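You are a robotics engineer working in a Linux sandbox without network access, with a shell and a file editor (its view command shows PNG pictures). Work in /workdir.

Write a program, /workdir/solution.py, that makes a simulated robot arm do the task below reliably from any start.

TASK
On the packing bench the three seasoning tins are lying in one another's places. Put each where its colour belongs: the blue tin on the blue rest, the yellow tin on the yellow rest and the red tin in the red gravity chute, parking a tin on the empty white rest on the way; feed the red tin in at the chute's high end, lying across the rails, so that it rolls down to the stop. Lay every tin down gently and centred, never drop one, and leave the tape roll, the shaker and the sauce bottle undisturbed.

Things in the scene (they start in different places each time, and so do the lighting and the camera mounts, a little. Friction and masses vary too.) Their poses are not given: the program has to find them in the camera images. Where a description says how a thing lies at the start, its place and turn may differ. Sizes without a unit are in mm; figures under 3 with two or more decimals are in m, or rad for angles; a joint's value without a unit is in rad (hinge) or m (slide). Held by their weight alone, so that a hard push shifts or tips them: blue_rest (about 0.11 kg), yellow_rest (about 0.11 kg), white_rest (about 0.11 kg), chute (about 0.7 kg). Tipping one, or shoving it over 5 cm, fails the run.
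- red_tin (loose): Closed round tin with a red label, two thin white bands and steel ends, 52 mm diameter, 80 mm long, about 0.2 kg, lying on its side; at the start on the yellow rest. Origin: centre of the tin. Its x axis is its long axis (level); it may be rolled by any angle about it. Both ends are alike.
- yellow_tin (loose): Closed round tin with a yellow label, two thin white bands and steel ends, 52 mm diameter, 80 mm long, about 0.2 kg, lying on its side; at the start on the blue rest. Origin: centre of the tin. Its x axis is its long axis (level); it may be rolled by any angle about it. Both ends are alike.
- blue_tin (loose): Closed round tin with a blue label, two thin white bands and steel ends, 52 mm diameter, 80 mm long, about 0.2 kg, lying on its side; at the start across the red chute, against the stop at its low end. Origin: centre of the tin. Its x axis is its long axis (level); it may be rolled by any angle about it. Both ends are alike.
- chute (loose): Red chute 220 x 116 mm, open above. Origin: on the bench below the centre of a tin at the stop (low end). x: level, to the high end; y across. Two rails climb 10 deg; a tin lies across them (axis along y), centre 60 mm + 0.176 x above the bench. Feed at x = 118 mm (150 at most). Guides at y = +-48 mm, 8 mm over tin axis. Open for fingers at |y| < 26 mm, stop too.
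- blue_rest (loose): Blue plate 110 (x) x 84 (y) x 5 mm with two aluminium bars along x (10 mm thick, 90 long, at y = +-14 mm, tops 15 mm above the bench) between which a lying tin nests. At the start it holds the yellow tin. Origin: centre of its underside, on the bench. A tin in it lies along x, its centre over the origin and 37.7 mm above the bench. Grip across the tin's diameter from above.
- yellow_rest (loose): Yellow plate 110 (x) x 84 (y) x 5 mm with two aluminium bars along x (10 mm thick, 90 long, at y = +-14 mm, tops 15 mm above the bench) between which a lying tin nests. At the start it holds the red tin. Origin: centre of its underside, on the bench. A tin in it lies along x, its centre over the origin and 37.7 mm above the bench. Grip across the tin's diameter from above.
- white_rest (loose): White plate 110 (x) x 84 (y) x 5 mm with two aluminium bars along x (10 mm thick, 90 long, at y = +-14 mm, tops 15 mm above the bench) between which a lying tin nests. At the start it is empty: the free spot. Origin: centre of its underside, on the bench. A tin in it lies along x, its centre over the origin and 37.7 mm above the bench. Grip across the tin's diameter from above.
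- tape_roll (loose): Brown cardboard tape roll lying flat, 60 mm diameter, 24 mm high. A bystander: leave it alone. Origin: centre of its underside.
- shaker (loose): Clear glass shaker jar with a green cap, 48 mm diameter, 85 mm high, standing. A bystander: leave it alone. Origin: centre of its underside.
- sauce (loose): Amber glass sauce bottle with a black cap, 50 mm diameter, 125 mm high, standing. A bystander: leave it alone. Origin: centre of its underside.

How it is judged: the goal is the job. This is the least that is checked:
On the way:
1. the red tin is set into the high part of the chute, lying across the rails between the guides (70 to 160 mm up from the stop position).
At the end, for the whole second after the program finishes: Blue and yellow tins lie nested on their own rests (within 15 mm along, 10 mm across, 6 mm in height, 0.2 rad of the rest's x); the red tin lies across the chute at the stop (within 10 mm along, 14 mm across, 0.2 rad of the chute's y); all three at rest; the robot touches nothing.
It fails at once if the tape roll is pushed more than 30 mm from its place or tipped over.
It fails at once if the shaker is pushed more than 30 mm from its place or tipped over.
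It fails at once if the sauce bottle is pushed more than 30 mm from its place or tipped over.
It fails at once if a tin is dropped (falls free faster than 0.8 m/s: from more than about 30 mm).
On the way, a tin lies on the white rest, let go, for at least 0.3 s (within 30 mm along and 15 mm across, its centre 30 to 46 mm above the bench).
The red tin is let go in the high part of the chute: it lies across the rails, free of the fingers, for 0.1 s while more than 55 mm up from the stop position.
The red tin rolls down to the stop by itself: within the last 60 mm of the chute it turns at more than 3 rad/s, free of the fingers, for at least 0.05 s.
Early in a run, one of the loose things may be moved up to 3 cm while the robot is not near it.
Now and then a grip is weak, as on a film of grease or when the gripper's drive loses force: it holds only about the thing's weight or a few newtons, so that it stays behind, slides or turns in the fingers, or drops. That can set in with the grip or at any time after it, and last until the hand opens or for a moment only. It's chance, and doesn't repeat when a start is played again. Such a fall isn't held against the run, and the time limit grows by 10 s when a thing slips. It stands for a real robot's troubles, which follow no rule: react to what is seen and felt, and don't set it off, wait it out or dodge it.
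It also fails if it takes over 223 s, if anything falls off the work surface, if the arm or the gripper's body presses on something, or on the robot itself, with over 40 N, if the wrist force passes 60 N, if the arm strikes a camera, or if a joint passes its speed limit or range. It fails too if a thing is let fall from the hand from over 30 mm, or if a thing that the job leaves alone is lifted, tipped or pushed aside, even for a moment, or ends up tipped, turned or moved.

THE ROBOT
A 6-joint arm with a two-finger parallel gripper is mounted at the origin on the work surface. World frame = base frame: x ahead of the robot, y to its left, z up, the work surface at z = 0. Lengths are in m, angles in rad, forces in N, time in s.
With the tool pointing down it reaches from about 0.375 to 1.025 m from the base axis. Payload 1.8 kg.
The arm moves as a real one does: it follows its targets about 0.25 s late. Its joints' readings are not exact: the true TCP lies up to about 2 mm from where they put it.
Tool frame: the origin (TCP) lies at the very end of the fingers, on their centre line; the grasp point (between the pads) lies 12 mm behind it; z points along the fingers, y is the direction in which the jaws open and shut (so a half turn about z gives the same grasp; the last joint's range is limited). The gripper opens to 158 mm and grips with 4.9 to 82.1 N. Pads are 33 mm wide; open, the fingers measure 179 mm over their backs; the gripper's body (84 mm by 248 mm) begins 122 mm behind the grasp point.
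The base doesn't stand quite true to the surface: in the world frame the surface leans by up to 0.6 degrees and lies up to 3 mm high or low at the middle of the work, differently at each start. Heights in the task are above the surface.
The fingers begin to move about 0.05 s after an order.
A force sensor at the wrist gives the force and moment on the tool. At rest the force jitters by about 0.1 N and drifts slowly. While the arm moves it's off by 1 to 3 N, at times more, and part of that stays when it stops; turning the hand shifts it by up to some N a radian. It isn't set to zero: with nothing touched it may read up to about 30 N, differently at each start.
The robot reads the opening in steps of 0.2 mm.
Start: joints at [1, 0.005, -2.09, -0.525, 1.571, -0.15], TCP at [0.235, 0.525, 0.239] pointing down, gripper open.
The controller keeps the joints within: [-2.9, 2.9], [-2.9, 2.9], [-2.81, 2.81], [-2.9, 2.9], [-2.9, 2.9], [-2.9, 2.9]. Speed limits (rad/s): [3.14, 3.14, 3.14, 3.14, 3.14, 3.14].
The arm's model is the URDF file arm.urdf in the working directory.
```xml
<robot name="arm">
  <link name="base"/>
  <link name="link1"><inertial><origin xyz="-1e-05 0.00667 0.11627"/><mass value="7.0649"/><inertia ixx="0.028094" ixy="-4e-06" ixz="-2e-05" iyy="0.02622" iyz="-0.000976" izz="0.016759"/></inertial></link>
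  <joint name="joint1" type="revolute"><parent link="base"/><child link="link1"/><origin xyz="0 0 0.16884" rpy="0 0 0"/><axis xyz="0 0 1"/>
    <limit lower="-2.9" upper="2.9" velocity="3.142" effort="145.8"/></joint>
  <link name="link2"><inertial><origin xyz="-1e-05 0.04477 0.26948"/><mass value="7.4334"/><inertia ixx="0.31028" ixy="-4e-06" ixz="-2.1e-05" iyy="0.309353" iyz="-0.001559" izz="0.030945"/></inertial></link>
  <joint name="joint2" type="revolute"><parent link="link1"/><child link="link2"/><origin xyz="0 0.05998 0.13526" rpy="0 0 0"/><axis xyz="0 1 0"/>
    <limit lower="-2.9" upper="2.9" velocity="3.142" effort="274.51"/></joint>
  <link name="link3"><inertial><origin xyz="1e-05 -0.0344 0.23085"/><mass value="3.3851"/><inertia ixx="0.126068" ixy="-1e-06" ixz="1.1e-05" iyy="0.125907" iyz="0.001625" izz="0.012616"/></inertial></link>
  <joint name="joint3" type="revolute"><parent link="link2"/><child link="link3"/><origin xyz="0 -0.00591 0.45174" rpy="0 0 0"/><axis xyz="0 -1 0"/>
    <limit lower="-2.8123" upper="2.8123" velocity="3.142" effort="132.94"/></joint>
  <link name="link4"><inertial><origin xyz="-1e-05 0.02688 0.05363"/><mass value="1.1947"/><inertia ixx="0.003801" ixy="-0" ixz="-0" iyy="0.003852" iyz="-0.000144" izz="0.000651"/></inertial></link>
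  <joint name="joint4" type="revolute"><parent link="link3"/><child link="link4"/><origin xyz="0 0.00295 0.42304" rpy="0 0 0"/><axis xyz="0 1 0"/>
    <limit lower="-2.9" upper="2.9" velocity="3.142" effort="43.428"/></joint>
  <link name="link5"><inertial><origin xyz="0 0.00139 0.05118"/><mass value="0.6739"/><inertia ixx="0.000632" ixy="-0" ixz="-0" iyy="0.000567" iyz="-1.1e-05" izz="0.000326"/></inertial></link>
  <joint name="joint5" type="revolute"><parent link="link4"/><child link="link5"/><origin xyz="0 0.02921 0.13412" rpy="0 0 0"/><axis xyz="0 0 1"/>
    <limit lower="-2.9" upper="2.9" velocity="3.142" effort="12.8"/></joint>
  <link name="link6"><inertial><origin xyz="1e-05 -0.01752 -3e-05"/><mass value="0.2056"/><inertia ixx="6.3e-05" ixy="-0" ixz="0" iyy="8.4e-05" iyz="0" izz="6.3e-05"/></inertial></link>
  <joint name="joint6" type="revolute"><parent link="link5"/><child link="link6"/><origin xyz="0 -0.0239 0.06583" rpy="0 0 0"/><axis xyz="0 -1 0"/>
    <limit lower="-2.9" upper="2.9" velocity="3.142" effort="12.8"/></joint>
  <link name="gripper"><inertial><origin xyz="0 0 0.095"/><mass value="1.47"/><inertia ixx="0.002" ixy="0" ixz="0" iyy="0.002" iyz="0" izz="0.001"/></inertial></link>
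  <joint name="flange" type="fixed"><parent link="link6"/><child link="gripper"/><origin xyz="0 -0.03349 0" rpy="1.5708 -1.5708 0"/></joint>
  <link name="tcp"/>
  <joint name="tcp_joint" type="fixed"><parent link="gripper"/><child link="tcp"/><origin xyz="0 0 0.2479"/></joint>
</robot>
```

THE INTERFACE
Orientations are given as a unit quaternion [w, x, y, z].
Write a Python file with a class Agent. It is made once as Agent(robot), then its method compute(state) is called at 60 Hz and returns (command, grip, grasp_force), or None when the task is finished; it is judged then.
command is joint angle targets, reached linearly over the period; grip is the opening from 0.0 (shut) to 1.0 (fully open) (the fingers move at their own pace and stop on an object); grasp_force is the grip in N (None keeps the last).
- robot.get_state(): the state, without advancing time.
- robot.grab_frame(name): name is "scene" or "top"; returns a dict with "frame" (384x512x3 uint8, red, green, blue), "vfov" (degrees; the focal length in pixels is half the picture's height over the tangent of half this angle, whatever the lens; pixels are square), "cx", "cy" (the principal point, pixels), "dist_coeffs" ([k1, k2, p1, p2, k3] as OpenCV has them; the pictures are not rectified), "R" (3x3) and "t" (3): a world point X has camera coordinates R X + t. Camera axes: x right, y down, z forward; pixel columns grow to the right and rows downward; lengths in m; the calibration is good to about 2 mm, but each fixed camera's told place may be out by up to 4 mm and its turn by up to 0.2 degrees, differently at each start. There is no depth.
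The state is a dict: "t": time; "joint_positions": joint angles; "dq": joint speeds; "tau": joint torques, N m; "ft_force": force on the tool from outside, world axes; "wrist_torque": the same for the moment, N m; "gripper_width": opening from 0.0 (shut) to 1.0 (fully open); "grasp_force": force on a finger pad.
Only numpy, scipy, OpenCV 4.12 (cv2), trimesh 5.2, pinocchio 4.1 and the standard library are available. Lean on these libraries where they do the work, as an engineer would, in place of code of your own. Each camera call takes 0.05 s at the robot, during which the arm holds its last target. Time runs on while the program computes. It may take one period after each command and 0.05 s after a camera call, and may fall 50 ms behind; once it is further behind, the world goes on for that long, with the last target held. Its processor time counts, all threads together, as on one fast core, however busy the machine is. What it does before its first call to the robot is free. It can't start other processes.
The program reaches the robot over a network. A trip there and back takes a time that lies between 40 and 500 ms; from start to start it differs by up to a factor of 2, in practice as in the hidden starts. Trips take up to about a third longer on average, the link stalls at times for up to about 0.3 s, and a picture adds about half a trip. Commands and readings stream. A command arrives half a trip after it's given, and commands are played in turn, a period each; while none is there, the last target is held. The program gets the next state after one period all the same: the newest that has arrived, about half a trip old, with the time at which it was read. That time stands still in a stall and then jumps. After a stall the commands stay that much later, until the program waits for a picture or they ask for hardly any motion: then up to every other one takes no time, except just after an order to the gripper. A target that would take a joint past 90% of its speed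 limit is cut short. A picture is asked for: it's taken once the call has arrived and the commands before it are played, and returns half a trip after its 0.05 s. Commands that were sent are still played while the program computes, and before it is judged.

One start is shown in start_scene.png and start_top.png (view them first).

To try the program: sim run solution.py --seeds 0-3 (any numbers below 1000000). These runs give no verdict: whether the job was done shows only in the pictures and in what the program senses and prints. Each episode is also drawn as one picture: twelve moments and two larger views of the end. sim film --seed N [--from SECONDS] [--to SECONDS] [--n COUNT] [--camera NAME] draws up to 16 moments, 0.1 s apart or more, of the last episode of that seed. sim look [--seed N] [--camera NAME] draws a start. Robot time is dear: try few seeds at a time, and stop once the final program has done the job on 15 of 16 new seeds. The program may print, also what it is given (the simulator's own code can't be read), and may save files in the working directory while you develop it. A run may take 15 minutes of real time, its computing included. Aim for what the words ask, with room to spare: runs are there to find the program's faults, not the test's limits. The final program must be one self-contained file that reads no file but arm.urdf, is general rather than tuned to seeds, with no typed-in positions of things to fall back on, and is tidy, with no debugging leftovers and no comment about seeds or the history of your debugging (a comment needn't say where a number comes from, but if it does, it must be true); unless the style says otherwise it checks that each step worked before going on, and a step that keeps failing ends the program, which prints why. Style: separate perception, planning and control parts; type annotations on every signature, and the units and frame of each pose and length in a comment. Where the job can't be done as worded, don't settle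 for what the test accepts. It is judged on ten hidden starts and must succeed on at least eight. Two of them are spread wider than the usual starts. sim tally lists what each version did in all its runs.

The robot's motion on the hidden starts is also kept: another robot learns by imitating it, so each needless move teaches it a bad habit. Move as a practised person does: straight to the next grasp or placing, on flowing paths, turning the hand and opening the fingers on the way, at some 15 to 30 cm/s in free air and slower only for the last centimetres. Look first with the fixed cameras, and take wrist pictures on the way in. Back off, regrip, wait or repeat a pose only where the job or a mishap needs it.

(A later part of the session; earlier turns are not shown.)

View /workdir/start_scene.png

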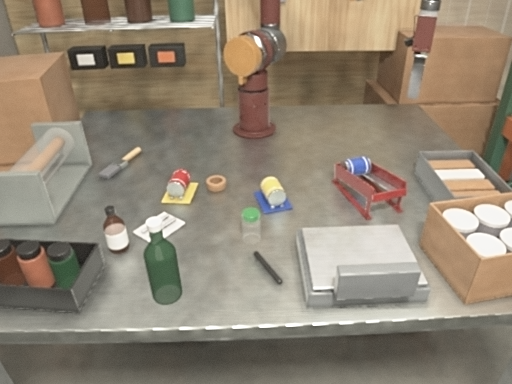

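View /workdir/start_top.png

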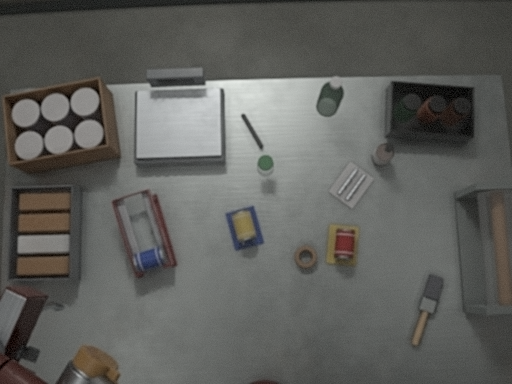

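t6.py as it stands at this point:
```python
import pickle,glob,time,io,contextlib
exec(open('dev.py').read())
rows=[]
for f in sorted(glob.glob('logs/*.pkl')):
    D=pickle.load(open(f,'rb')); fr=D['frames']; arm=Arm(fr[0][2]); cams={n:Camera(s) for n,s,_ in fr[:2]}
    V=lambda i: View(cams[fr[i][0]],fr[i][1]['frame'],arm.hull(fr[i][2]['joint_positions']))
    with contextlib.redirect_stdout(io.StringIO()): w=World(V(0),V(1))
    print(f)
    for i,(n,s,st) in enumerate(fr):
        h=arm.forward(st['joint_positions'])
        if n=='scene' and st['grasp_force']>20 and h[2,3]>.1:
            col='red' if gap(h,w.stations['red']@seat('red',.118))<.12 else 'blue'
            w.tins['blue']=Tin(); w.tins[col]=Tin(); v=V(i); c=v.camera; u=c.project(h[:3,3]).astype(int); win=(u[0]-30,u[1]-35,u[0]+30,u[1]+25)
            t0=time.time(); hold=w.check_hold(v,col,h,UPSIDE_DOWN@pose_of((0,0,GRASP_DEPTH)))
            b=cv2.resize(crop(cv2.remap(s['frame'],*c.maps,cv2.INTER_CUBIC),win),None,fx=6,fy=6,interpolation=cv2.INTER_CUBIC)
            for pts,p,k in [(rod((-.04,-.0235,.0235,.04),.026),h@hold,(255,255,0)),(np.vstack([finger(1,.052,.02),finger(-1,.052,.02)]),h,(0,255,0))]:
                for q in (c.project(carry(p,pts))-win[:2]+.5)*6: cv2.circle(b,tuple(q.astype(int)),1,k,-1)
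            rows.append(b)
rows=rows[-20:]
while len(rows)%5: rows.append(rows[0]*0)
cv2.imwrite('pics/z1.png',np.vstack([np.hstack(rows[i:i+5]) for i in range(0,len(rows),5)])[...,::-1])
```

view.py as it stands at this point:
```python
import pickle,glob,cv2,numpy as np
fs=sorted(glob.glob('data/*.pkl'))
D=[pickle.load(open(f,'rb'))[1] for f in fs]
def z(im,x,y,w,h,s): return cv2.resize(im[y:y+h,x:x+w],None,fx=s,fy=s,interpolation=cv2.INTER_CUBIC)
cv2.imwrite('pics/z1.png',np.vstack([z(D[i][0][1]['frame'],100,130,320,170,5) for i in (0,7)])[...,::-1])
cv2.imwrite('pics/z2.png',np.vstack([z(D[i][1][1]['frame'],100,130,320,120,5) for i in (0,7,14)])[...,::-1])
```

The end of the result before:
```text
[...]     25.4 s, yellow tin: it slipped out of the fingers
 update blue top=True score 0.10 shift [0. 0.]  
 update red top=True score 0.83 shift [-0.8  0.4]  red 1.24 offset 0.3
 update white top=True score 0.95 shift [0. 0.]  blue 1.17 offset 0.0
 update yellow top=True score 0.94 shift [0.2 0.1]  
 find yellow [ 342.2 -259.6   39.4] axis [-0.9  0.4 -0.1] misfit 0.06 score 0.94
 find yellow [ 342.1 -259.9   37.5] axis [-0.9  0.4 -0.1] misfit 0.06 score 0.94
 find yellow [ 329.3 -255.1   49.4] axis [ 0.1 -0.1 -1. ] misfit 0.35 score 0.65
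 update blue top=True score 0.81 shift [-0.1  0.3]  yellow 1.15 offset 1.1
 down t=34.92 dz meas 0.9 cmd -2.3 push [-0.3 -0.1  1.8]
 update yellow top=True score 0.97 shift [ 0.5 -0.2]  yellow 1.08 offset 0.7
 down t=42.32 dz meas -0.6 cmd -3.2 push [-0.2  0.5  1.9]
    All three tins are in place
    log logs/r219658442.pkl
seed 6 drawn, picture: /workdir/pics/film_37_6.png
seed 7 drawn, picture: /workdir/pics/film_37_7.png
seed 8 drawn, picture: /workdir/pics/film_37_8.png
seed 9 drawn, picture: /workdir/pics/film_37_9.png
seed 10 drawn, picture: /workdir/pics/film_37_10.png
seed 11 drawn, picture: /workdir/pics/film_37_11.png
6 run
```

```bash
cd /workdir; python plot.py logs/r219658442.pkl 22 27; cp pics/plot.png pics/p2.png; python plot.py logs/r219624109.pkl 20 32; python -c "
import cv2,numpy as np
cv2.imwrite('pics/plot.png',np.vstack([cv2.imread('pics/plot.png'),cv2.imread('pics/p2.png')]))"
```

View /workdir/pics/plot.png

View /workdir/pics/film_37_8.png

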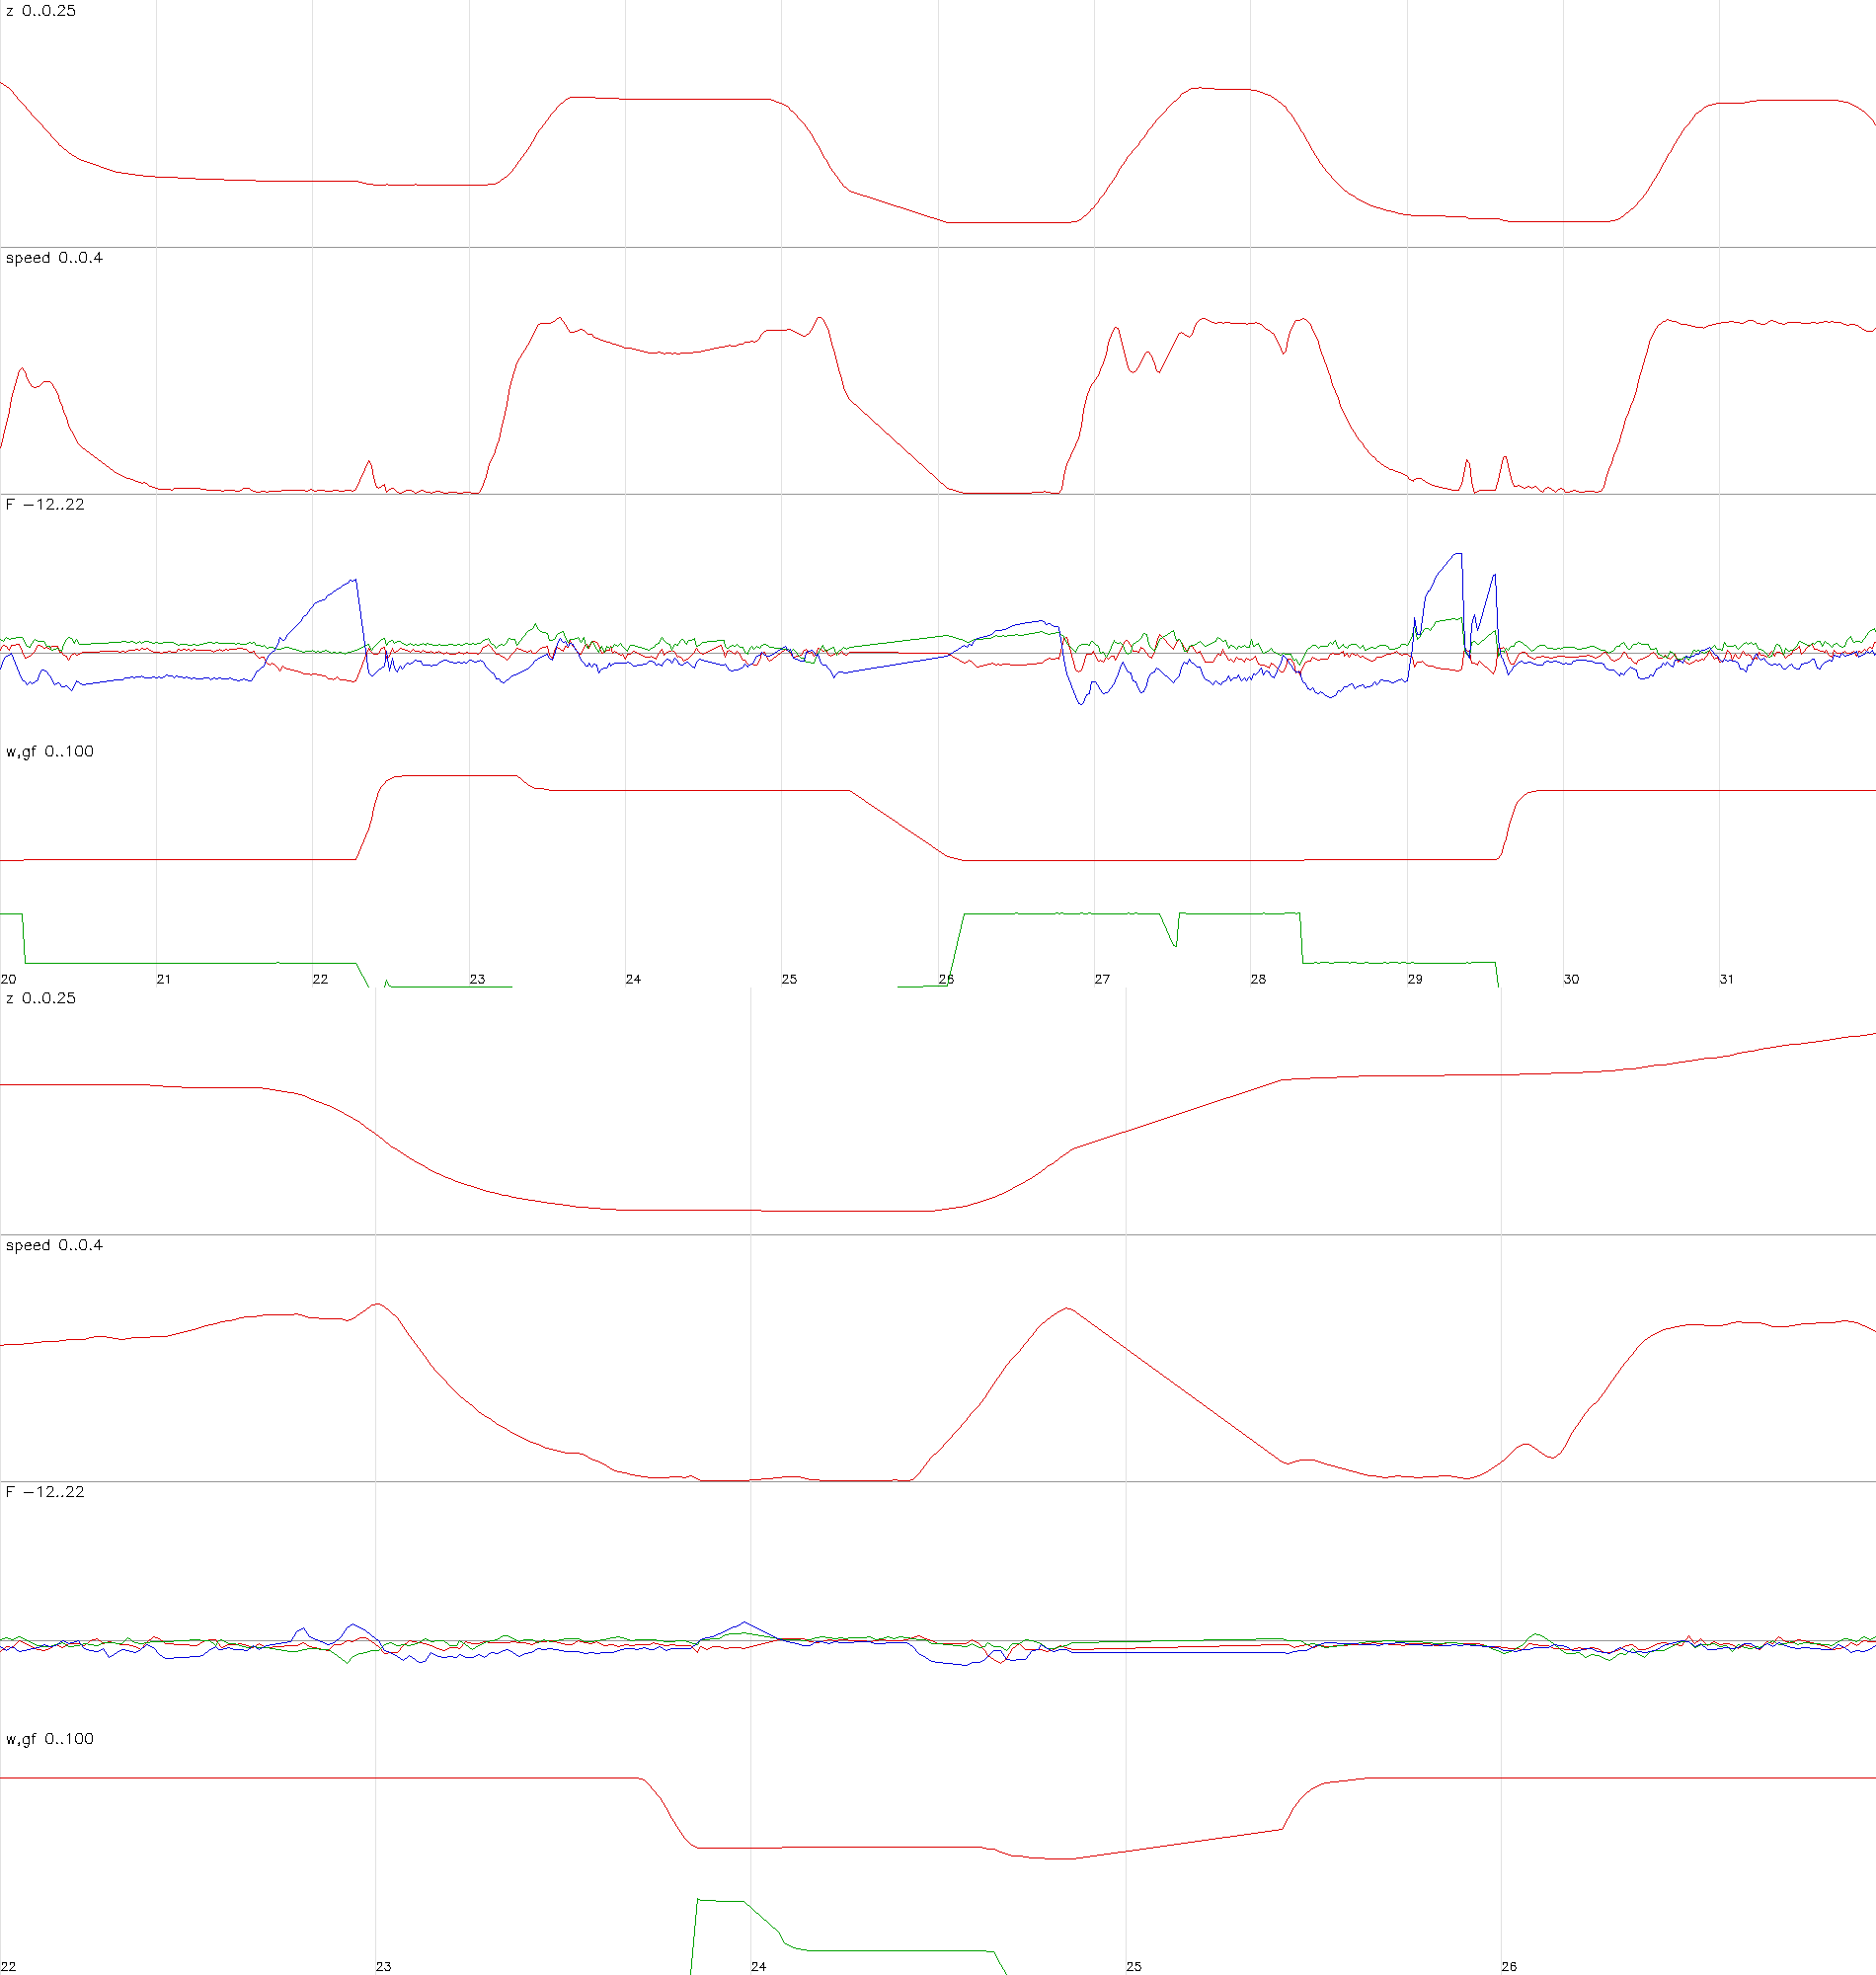

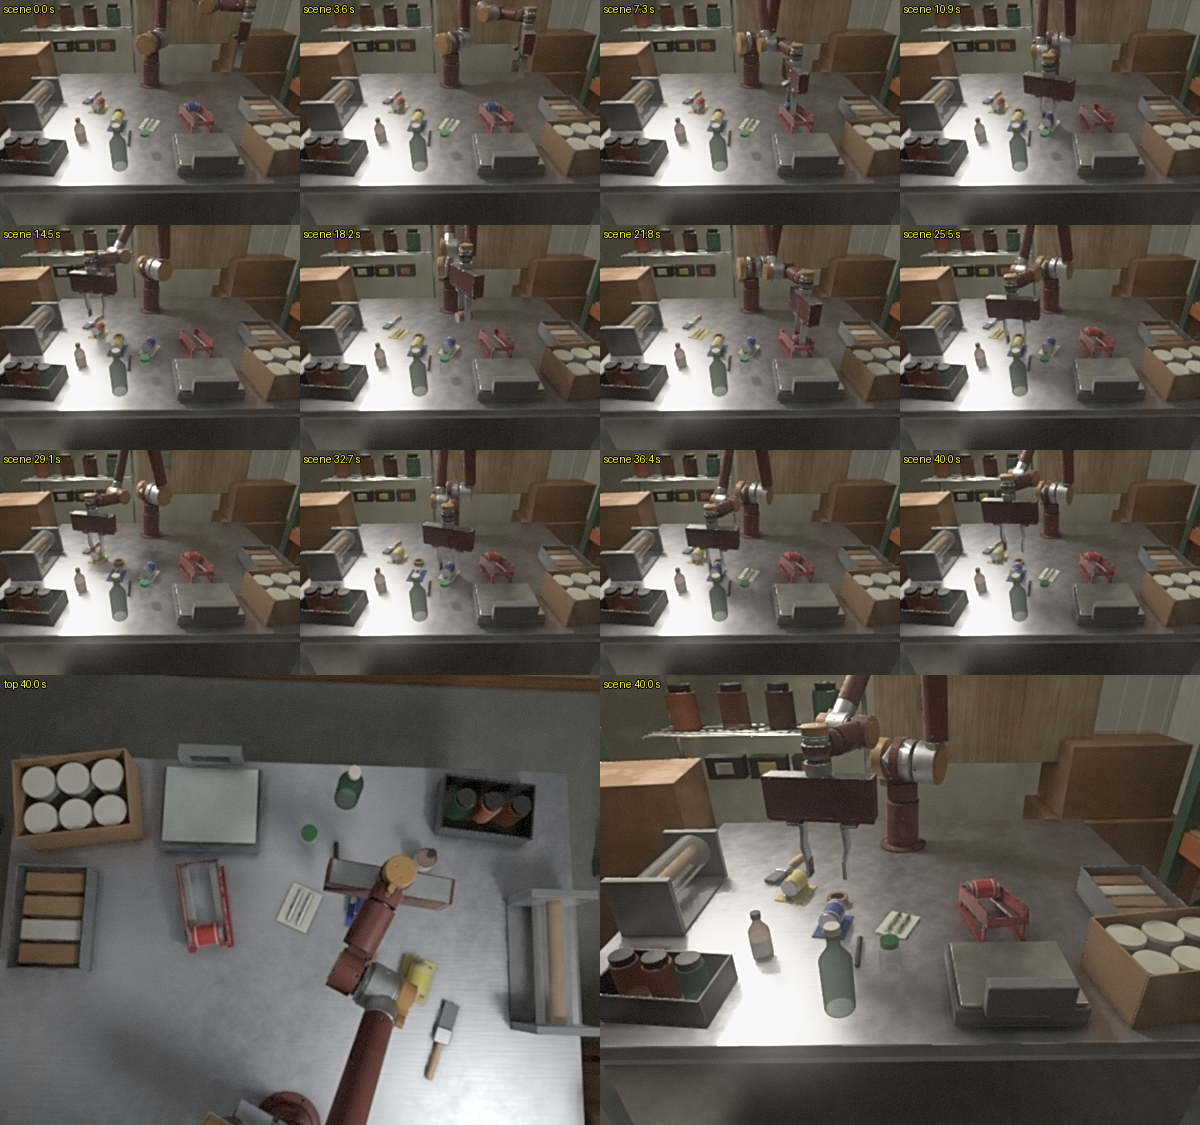

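```bash
cd /workdir; cat > t7.py <<'E'
import pickle,glob,sys
exec(open('solution.py').read())
ims=[]
for f in sorted(glob.glob('logs/*.pkl'))[-int(sys.argv[1]):]:
    D=pickle.load(open(f,'rb')); fr=D['frames']; arm=Arm(fr[0][2]); cams={n:Camera(s) for n,s,_ in fr[:2]}
    for n,s,st in fr[3:6]:
        c=cams[n]; im=cv2.remap(s['frame'],*c.maps,cv2.INTER_LINEAR); m=c.unhidden(np.array([.5,0,0]),(0,0,512,384),arm.hull(st['joint_positions']))
        cv2.drawContours(im,cv2.findContours((m<.5).astype(np.uint8),cv2.RETR_LIST,cv2.CHAIN_APPROX_NONE)[0],-1,(0,255,0)); ims.append(im)
    L=[(s,c) for s,c in D['log'] if c is not None]; dips=[]; noise=[]; last=-1
    for i,(s,c) in enumerate(L):
        arm.sense(s); w=s['gripper_width']*158; z=arm.hand[2,3]
        if i>60 and all(x[1][2]==30 and x[1][1]<.31 for x in L[i-45:i]) and s['grasp_force']<22 and w<52 and s['t']>last+.05: dips.append((round(s['t'],2),round(s['grasp_force']),round(w,1),round(z*1000))); last=s['t']
        if i>5 and z<arm.forward(L[i-5][0]['joint_positions'])[2,3]-.003 and z<.11 and z>.036 and not .055<z<.08: noise.append(arm.push()[2])
    print(f,'max push in free descent',round(max(noise),1),dips)
cv2.imwrite('pics/z1.png',np.vstack([np.hstack(ims[-12:][i:i+4]) for i in range(0,12,4)])[...,::-1])
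E
python t7.py 12
```

View /workdir/pics/z1.png

```text
logs/r219025193.pkl max push in free descent 3.5 []
logs/r219175979.pkl max push in free descent 1.5 []
logs/r219176590.pkl max push in free descent 1.4 []
logs/r219179495.pkl max push in free descent 1.9 []
logs/r219190127.pkl max push in free descent 1.6 [(16.79, 14, 51.8, 26), (16.94, 0, 48.1, 49)]
logs/r219489375.pkl max push in free descent 1.1 [(8.88, 0, 48.1, 161), (8.95, 0, 47.2, 161), (9.03, 0, 47.2, 161), (9.09, 0, 46.9, 161)]
logs/r219619164.pkl max push in free descent 1.2 []
logs/r219621931.pkl max push in free descent 1.1 []
logs/r219622194.pkl max push in free descent 2.5 []
logs/r219624109.pkl max push in free descent 1.6 [(27.51, 17, 51.6, 146)]
logs/r219647268.pkl max push in free descent 1.1 [(7.83, 18, 51.6, 52)]
logs/r219658442.pkl max push in free descent 2.4 [(14.68, 19, 51.6, 63), (24.09, 13, 51.8, 24), (24.16, 10, 51.8, 24), (24.23, 10, 51.8, 23), (24.28, 10, 51.8, 23), (24.35, 10, 51.8, 23), (24.42, 10, 51.8, 23), (24.48, 10, 51.8, 24), (24.57, 10, 51.8, 29), (24.63, 9, 51.1, 36), (24.7, 0, 48.3, 47), (24.77, 0, 47.4, 62), (24.82, 0, 47.2, 77)]
```

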